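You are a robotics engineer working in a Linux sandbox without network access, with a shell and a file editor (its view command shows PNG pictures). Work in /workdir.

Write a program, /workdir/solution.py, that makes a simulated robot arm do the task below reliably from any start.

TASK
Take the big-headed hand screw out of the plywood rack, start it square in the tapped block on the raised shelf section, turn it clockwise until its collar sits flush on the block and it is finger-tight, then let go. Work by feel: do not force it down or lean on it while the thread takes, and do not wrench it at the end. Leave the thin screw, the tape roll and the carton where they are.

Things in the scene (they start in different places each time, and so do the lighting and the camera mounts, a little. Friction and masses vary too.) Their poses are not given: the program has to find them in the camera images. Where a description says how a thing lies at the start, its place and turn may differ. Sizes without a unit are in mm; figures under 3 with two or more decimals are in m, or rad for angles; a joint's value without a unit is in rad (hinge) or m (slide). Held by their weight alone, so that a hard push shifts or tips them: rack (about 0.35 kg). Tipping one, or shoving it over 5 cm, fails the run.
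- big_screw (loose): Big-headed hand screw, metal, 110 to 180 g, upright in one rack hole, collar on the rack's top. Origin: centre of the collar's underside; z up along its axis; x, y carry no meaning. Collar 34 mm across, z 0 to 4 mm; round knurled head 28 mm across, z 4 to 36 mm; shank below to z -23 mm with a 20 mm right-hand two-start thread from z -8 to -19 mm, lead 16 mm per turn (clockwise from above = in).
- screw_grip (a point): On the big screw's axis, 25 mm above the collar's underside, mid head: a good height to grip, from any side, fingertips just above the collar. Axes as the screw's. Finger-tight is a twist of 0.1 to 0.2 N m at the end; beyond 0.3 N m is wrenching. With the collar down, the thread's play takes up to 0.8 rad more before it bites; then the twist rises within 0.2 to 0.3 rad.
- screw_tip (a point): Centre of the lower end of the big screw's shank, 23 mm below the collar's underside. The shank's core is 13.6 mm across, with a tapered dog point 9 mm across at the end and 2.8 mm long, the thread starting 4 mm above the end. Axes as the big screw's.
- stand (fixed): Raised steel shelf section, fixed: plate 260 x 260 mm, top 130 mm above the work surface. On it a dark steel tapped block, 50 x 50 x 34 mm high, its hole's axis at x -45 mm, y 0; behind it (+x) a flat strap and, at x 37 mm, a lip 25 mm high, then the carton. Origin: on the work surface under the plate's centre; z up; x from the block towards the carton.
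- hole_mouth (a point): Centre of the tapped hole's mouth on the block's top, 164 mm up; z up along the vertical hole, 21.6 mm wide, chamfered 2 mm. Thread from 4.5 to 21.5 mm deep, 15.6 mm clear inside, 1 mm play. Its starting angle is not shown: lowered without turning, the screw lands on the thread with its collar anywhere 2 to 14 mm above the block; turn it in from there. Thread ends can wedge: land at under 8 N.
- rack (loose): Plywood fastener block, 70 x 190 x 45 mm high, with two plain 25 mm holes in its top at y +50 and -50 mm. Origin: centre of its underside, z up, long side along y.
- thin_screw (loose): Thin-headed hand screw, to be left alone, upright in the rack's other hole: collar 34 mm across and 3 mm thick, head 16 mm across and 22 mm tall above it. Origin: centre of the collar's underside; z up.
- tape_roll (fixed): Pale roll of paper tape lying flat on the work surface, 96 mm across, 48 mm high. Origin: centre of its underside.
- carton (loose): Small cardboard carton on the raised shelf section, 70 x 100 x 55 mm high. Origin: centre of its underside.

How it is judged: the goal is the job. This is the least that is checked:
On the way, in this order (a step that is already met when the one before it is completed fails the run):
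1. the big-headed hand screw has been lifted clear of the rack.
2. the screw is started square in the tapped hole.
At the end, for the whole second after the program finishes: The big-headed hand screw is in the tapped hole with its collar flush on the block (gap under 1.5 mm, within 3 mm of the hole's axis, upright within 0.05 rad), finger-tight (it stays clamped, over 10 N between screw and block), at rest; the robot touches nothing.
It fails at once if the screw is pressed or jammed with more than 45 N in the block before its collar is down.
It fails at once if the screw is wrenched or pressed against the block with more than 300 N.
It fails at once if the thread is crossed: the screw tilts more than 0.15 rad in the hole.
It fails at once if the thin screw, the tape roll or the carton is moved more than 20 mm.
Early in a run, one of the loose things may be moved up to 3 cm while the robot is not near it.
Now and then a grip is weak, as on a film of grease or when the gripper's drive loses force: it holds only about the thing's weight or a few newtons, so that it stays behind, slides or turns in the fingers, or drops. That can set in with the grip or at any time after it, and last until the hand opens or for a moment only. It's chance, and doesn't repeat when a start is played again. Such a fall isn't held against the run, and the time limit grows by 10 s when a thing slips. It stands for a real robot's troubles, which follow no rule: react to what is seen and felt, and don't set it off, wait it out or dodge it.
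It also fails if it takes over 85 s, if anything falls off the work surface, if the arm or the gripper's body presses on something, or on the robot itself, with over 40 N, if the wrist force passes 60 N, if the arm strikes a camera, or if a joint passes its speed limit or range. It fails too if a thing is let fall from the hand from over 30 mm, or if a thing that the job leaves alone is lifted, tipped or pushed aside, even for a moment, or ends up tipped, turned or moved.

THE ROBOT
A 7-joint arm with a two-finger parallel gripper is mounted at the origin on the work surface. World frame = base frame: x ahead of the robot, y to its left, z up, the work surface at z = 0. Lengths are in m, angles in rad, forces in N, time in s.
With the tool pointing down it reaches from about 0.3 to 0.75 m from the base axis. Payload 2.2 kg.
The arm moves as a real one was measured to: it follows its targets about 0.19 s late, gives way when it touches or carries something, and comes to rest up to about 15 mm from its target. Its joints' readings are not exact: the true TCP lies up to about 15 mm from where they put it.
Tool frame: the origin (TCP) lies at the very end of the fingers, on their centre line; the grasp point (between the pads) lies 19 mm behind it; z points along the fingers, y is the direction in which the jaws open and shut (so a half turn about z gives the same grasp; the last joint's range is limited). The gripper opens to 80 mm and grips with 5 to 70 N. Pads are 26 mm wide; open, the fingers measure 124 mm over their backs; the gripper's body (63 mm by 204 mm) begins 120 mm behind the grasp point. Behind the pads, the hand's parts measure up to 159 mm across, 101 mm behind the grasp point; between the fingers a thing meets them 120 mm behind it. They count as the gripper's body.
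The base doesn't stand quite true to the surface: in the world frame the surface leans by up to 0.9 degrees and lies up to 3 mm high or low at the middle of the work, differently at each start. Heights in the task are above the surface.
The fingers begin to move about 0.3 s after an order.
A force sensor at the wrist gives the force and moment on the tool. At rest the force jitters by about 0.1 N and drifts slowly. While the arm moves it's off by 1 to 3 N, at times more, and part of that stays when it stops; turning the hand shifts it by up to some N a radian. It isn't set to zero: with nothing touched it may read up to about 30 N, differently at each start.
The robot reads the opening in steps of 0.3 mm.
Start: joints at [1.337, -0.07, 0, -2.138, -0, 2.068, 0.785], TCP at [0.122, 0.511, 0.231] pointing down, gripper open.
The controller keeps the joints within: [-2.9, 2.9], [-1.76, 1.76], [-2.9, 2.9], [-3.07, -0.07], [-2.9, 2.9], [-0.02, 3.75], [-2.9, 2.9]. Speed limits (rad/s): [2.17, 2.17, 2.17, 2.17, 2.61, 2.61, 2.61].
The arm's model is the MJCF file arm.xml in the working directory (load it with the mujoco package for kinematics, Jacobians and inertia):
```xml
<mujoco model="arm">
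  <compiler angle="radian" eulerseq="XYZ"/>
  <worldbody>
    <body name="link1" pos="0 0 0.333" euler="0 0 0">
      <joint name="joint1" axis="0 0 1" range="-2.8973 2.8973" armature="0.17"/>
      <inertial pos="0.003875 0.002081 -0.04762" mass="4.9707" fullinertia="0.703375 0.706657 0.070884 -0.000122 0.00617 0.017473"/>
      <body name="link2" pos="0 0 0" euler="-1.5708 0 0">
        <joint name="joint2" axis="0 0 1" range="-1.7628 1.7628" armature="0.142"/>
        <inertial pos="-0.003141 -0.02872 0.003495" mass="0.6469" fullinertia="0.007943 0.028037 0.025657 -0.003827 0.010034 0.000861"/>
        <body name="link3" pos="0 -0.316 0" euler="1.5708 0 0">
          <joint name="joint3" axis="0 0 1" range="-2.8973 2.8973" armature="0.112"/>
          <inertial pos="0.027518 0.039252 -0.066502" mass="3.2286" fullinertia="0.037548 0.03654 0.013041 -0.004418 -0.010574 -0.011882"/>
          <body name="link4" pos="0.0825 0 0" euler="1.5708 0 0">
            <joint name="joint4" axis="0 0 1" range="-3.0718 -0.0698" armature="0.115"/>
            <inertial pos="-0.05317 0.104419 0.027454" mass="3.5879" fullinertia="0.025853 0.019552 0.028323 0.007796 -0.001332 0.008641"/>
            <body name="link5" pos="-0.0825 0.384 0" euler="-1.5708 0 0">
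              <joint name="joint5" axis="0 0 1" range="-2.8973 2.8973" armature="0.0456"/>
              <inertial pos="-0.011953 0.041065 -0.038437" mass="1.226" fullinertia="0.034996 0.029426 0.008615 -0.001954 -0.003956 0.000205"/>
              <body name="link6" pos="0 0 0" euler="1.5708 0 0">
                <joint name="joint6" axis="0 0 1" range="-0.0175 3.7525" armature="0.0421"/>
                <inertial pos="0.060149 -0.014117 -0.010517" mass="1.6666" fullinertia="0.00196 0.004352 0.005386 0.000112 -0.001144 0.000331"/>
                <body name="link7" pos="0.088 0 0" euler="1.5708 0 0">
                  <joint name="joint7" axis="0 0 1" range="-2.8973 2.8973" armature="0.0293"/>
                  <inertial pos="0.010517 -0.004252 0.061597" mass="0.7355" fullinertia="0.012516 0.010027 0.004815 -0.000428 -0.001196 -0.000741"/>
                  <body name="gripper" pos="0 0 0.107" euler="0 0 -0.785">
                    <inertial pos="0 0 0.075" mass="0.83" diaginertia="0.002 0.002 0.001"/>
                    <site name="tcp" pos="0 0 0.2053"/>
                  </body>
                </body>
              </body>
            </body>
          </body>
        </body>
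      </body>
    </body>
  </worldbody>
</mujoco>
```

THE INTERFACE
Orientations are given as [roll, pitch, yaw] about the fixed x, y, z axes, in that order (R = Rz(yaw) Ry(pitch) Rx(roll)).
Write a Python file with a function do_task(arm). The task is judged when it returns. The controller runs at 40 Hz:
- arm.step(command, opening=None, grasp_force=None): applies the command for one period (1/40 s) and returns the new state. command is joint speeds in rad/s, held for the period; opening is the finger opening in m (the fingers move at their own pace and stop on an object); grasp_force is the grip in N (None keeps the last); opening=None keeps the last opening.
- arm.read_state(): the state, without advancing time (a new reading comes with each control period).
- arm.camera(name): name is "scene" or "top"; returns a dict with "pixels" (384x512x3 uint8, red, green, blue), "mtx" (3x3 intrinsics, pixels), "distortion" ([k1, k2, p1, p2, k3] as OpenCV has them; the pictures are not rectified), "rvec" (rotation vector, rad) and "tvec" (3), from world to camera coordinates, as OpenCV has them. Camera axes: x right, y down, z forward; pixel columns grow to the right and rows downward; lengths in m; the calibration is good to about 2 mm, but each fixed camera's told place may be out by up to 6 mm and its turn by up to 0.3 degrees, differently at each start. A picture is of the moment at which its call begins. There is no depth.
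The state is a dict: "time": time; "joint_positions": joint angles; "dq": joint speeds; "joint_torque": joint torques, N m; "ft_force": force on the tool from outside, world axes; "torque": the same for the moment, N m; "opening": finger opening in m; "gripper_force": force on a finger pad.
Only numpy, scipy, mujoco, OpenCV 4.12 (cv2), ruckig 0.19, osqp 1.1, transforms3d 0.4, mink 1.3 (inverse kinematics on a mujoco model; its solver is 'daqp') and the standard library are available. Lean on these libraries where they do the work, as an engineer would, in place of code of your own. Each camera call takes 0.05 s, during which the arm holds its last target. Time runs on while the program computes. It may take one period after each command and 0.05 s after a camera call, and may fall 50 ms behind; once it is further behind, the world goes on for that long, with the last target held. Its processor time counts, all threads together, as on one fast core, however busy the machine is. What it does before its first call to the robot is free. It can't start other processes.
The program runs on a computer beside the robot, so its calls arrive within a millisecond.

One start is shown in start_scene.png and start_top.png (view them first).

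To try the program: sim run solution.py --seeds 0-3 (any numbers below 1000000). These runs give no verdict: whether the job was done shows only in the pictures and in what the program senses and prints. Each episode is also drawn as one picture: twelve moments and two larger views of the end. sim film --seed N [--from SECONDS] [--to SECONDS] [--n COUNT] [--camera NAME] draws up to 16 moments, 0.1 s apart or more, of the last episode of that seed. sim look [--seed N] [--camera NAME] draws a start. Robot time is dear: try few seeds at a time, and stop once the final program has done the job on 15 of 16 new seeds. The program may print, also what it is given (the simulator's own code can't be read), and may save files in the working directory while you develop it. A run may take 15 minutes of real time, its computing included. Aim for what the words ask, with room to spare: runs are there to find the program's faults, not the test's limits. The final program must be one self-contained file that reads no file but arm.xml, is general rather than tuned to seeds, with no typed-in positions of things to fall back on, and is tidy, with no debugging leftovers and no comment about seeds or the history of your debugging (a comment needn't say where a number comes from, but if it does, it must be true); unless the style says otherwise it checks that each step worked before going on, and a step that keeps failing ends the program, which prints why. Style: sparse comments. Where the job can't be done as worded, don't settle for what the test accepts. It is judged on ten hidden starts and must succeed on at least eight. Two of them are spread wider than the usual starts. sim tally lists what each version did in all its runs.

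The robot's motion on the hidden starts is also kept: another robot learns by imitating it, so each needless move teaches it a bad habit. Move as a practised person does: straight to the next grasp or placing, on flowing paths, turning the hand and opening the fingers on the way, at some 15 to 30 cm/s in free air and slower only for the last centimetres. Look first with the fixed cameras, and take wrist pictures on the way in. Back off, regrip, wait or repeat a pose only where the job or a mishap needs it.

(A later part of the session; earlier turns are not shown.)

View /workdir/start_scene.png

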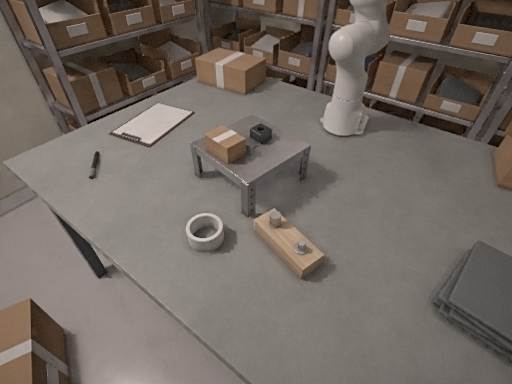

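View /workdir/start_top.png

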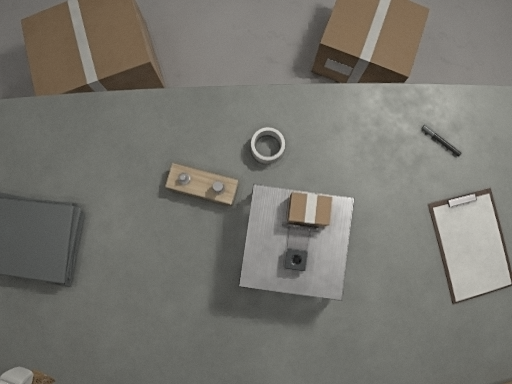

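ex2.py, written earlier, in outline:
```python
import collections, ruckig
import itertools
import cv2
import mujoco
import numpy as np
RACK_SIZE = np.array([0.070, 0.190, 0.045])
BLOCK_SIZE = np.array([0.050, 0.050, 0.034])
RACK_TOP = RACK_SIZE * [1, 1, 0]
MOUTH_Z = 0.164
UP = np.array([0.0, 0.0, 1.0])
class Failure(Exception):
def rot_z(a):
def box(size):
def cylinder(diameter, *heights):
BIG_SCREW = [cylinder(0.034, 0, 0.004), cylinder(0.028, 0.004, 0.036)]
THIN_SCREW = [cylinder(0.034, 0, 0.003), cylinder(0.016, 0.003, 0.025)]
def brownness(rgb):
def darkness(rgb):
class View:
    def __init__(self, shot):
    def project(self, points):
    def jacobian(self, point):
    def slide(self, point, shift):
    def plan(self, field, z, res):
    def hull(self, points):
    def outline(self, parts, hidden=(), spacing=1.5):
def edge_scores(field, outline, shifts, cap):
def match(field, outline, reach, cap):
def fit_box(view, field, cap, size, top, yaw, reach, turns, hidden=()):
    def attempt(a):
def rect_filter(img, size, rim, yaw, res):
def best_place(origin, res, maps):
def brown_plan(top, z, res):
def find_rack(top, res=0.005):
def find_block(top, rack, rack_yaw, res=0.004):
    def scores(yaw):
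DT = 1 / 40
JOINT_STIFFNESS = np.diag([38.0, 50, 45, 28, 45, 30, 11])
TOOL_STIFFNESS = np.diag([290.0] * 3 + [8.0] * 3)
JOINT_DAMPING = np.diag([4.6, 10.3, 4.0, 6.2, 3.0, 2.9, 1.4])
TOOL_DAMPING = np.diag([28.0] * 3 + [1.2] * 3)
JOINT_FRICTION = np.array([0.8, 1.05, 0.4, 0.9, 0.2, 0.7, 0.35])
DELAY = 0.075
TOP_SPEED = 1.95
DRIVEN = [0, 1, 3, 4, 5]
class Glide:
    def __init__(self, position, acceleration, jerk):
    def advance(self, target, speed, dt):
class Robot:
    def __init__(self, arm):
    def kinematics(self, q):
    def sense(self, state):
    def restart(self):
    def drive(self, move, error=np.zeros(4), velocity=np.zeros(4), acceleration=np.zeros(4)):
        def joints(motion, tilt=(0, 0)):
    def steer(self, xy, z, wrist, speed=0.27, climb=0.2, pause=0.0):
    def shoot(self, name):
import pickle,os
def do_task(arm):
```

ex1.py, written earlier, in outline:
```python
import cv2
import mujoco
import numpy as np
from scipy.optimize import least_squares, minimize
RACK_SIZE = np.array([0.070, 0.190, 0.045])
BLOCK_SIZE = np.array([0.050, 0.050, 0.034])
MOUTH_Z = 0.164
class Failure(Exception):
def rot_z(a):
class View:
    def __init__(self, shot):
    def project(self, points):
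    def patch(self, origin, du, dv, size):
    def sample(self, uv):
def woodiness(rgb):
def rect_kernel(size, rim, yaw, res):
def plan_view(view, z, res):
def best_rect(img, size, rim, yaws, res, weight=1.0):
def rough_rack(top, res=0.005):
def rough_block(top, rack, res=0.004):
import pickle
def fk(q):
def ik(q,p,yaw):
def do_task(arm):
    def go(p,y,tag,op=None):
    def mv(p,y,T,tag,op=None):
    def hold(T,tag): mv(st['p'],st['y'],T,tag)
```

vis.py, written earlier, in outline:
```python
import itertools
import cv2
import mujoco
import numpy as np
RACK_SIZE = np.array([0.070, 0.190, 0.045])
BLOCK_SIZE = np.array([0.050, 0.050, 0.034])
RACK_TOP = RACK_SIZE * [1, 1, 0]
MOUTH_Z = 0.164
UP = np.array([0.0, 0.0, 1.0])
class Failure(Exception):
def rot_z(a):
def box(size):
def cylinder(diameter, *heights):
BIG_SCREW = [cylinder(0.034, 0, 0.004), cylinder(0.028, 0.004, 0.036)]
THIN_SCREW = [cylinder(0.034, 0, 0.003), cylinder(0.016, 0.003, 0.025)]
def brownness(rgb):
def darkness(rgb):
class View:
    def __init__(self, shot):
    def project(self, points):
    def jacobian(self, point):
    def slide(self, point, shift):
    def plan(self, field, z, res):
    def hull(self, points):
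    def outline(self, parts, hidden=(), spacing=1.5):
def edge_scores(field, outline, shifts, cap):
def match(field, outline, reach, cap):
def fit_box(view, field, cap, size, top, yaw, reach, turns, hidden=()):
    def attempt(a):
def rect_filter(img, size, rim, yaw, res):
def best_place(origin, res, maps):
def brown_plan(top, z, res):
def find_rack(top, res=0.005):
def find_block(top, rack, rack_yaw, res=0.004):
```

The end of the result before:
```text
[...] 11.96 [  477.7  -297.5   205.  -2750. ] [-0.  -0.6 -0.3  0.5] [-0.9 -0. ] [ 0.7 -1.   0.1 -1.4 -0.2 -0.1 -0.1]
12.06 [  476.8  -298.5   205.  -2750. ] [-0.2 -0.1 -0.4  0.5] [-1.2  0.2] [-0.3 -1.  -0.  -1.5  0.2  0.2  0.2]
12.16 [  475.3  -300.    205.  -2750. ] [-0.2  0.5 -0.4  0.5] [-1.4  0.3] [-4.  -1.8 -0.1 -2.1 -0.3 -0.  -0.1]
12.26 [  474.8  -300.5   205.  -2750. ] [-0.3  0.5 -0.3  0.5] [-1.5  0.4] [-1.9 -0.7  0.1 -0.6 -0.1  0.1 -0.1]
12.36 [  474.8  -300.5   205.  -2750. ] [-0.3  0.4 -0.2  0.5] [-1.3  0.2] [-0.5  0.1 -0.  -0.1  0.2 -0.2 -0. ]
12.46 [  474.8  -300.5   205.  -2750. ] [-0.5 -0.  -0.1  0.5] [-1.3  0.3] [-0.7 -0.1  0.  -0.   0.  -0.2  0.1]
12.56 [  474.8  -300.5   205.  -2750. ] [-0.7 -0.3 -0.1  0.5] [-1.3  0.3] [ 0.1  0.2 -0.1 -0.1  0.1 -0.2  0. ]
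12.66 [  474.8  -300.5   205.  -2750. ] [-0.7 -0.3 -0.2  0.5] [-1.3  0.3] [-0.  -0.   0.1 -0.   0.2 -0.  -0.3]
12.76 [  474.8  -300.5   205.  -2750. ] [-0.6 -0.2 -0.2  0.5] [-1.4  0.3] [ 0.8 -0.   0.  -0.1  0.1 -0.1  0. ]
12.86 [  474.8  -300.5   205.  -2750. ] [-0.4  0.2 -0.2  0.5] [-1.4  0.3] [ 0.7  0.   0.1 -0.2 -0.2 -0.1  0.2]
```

```bash
cd /workdir; sim run ex2.py --seeds 2-9 | grep -v -e peaks -e drawn; cat > t6.py <<'E'
import pickle,glob
from ex2 import *
from ex1 import fk
def fingers(op,prof):
    return [np.array([[x*w/2,s*(op/2+t*k),-z] for z,t,w in prof for x in(-1,1) for k in(0,1)]) for s in(-1,1)]
PROF=[(0,.004,.026),(.07,.03,.026),(.115,.039,.026)]
if __name__=='__main__':
  tiles=[]
  for f in sorted(glob.glob('cal/*'))[::3]:
    ts,ss,L,S=pickle.load(open(f,'rb')); row=[]
    for n,st,sh in [s for s in S if s[0]=='scene'][2:22:3][:6]:
        v=View(sh); p,R,_=fk(st['joint_positions']); o=v.outline([a@R.T+p for a in fingers(st['opening'],PROF)])
        uv=v.project(p+[0,0,.055]).round(); w=74;ff=4
        im=cv2.resize(cv2.getRectSubPix(v.rgb,(w+1,w+1),tuple(uv))[...,::-1].clip(0,255).astype('u1'),None,fx=ff,fy=ff,interpolation=cv2.INTER_CUBIC)
        for q in o[0]: cv2.circle(im,tuple(((q-uv+w/2+.5)*ff).astype(int)),1,(255,0,0),-1)
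        row.append(im)
    tiles.append(np.hstack(row))
  cv2.imwrite('m.png',np.vstack(tiles))
E
python t6.py
```

View /workdir/m.png

```text
seed 2: ran (14.27 s, 0.12 s of it while the program computed)
seed 3: ran (14.27 s, 0.12 s of it while the program computed)
seed 4: ran (14.22 s, 0.07 s of it while the program computed)
seed 5: ran (14.22 s, 0.07 s of it while the program computed)
seed 6: ran (14.22 s, 0.07 s of it while the program computed)
seed 7: ran (14.22 s, 0.07 s of it while the program computed)
seed 8: ran (14.21 s, 0.06 s of it while the program computed)
seed 9: ran (14.21 s, 0.06 s of it while the program computed)
8 run
Traceback (most recent call last):
  File "/workdir/t6.py", line 2, in <module>
    from ex2 import *
  File "/workdir/ex2.py", line 1, in <module>
    import collections, ruckig
ImportError: libstdc++.so.6: cannot open shared object file: No such file or directory
```

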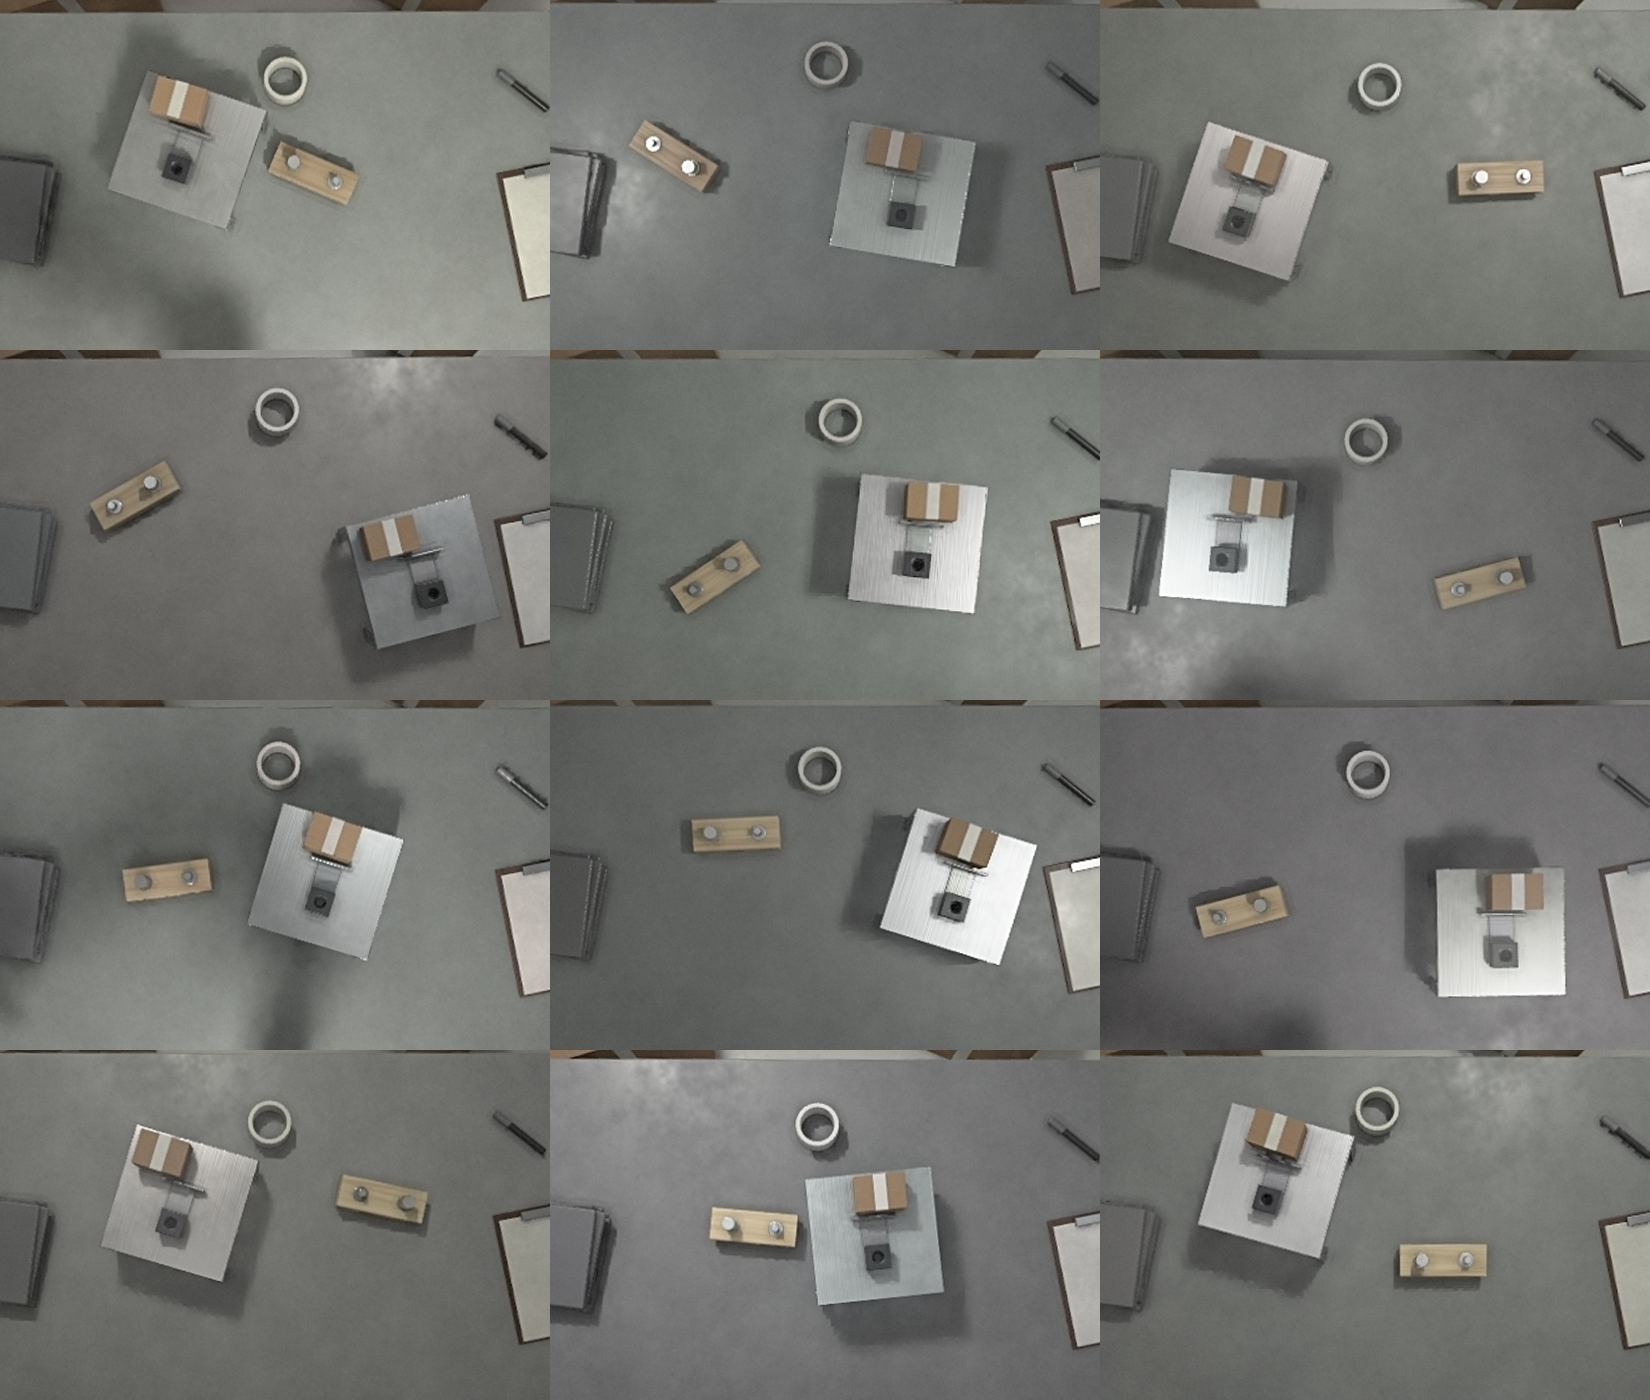

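```bash
cd /workdir; sed -i '2s/.*/from vis import */' t6.py; python t6.py; python -c "import cv2,mujoco,ruckig"
```

View /workdir/m.png

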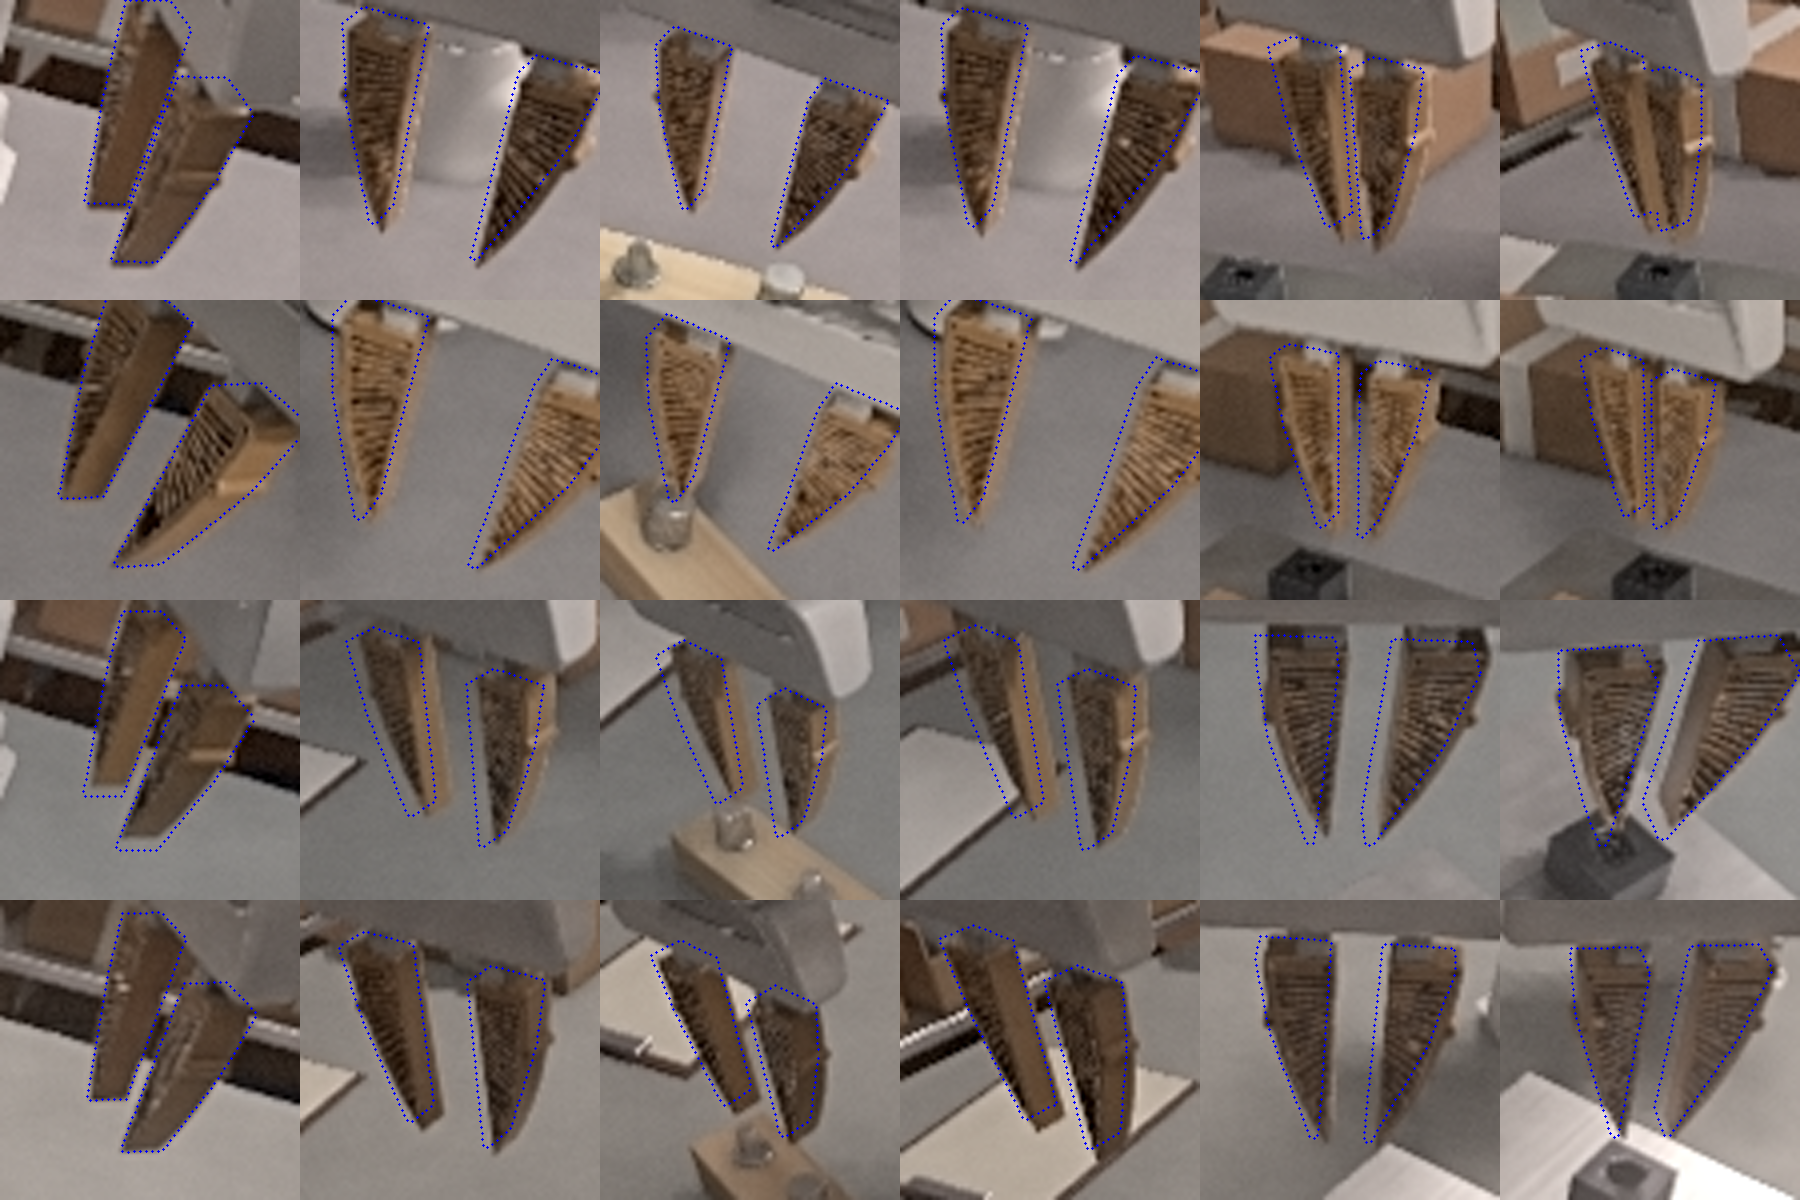

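```bash
cd /workdir; cat > t7.py <<'E'
import pickle,glob
from vis import *
from ex1 import fk,D
from scipy.optimize import minimize
np.set_printoptions(precision=2,suppress=True,linewidth=200)
def fingers(op,x):
    prof=zip((0,.025,.05,.08),x[:4])
    a=np.array([[sx*x[4]/2,op/2+x[5]+t*k,-z] for z,t in prof for sx in(-1,1) for k in(0,1)])
    return [a,a*[1,-1,1]]
COVER=box([.07,.2,.04])+[0,0,-.078]
COVER2=lambda op:[box([.03,.045,.03])+[0,s*(op/2+.018),-.076] for s in(-1,1)]
def disc(x):
    c=cylinder(x[0],0); return np.c_[c[:,0]*x[6]+x[1],x[2]+x[4]*c[:,0]+x[5]*c[:,1],c[:,1]+x[3]]
FR=[];TP=[]
for f in sorted(glob.glob('cal/*')):
    ts,ss,L,S=pickle.load(open(f,'rb'))
    for n,st,sh in S[6::3]:
        p,R,_=fk(st['joint_positions']); (FR if n=='scene' else TP).append((View(sh),p,R,st['opening'],D.xpos[6].copy(),D.xmat[6].reshape(3,3).copy()))
def fs(x,reach=None):
    out=[]
    for i,(v,p,R,op,_,_) in enumerate(FR):
        o=v.outline([a@R.T+p for a in fingers(op,x)],[c@R.T+p for c in COVER2(op)])
        s,d=match(-v.blue,(o[0]+SH[i],o[1]),reach or 0,.5); out.append([s,*(d+SH[i])])
    return np.array(out)
def ds(x,reach=None):
    out=[]
    for i,(v,_,_,op,p,R) in enumerate(TP):
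        o=v.outline([disc(x)@R.T+p]); s,d=match(v.dark,(o[0]+SH[i],o[1]),reach or 0,1.); out.append([s,*(d+SH[i])])
    return np.array(out)
if __name__=='__main__':
  x=np.array([2,14,24,32,26,0])*1e-3; SH=np.zeros((len(FR),2)); r=fs(x,8); SH=r[:,1:]; print(r[:,0].mean())
  o=minimize(lambda y:-fs(y*1e-3)[:,0].mean(),x*1e3,method='Nelder-Mead',options=dict(maxfev=150,initial_simplex=x*1e3+np.vstack([np.zeros(6),np.eye(6)*1.5]))); print(o.x,o.fun); print(fs(o.x*1e-3)[:,0])
  x=np.array([.075,.088,.08,0,0,0,1]); SH=np.zeros((len(TP),2)); r=ds(x,12); SH=r[:,1:]; print(r[:,0].mean(),SH.mean(0))
  def mk(y): z=x.copy(); z[[0,4,5,6]]=y; return z
  y=x[[0,4,5,6]]
  for it in range(2):
    o=minimize(lambda y:-ds(mk(y))[:,0].mean(),y,method='Nelder-Mead',options=dict(maxfev=150,initial_simplex=y+np.vstack([np.zeros(4),np.diag([.003,.15,.15,.04])]))); y=o.x; r=ds(mk(y),5);SH=r[:,1:]; print(o.x*1e3,o.fun,SH.mean(0))
  print(r[:,0]); tiles=[]
  for i,(v,_,_,op,p,R) in list(enumerate(TP))[::3][:24]:
        P=disc(mk(y))@R.T+p; uv=v.project(P.mean(0)).round(); w=69;ff=4
        im=cv2.resize(cv2.getRectSubPix(v.rgb,(w+1,w+1),tuple(uv))[...,::-1].clip(0,255).astype('u1'),None,fx=ff,fy=ff,interpolation=cv2.INTER_CUBIC)
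        for q in v.outline([P],spacing=3)[0]+SH[i]: cv2.circle(im,tuple(((q-uv+w/2+.5)*ff).astype(int)),1,(0,0,255),-1)
        tiles.append(im)
  cv2.imwrite('m.png',np.vstack([np.hstack(tiles[i:i+6]) for i in range(0,18,6)]))
E
time python t7.py
```

View /workdir/m.png

```text
0.7047558051347732
[ 3.04 14.06 23.79 33.42 22.99  0.13] -0.7212970811128616
[0.78 0.83 0.82 0.78 0.72 0.77 0.77 0.76 0.79 0.78 0.33 0.51 0.45 0.44 0.56 0.51 0.5  0.5  0.59 0.31 0.7  0.66 0.66 0.57 0.76 0.91 0.88 0.88 0.91 0.64 0.63 0.65 0.64 0.77 0.81 0.77 0.77 0.79 0.84
 0.81 0.93 0.89 0.9  0.91 0.78 0.85 0.92 0.91 0.91 0.49]
0.2580754205584526 [ 1.28 -0.9 ]
[  68.81  115.45  -26.76 1053.44] -0.33303229659795763 [ 0.54 -0.69]
[  66.54  -51.25  -17.07 1044.33] -0.4245715523759524 [0.73 0.4 ]
[0.53 0.53 0.62 0.55 0.47 0.51 0.37 0.45 0.47 0.43 0.54 0.58 0.38 0.39 0.46 0.38 0.4  0.43 0.35 0.34 0.39 0.36 0.61 0.59 0.55 0.48 0.5  0.45 0.41 0.39 0.65 0.43 0.44 0.41 0.63 0.56 0.56 0.45 0.49
 0.45 0.39 0.38 0.38 0.4  0.4  0.41 0.5  0.52 0.65 0.43 0.46 0.41 0.51 0.48 0.65 0.43 0.45 0.41 0.56 0.57]

real	0m13.210s
user	0m13.487s
sys	0m0.264s
```

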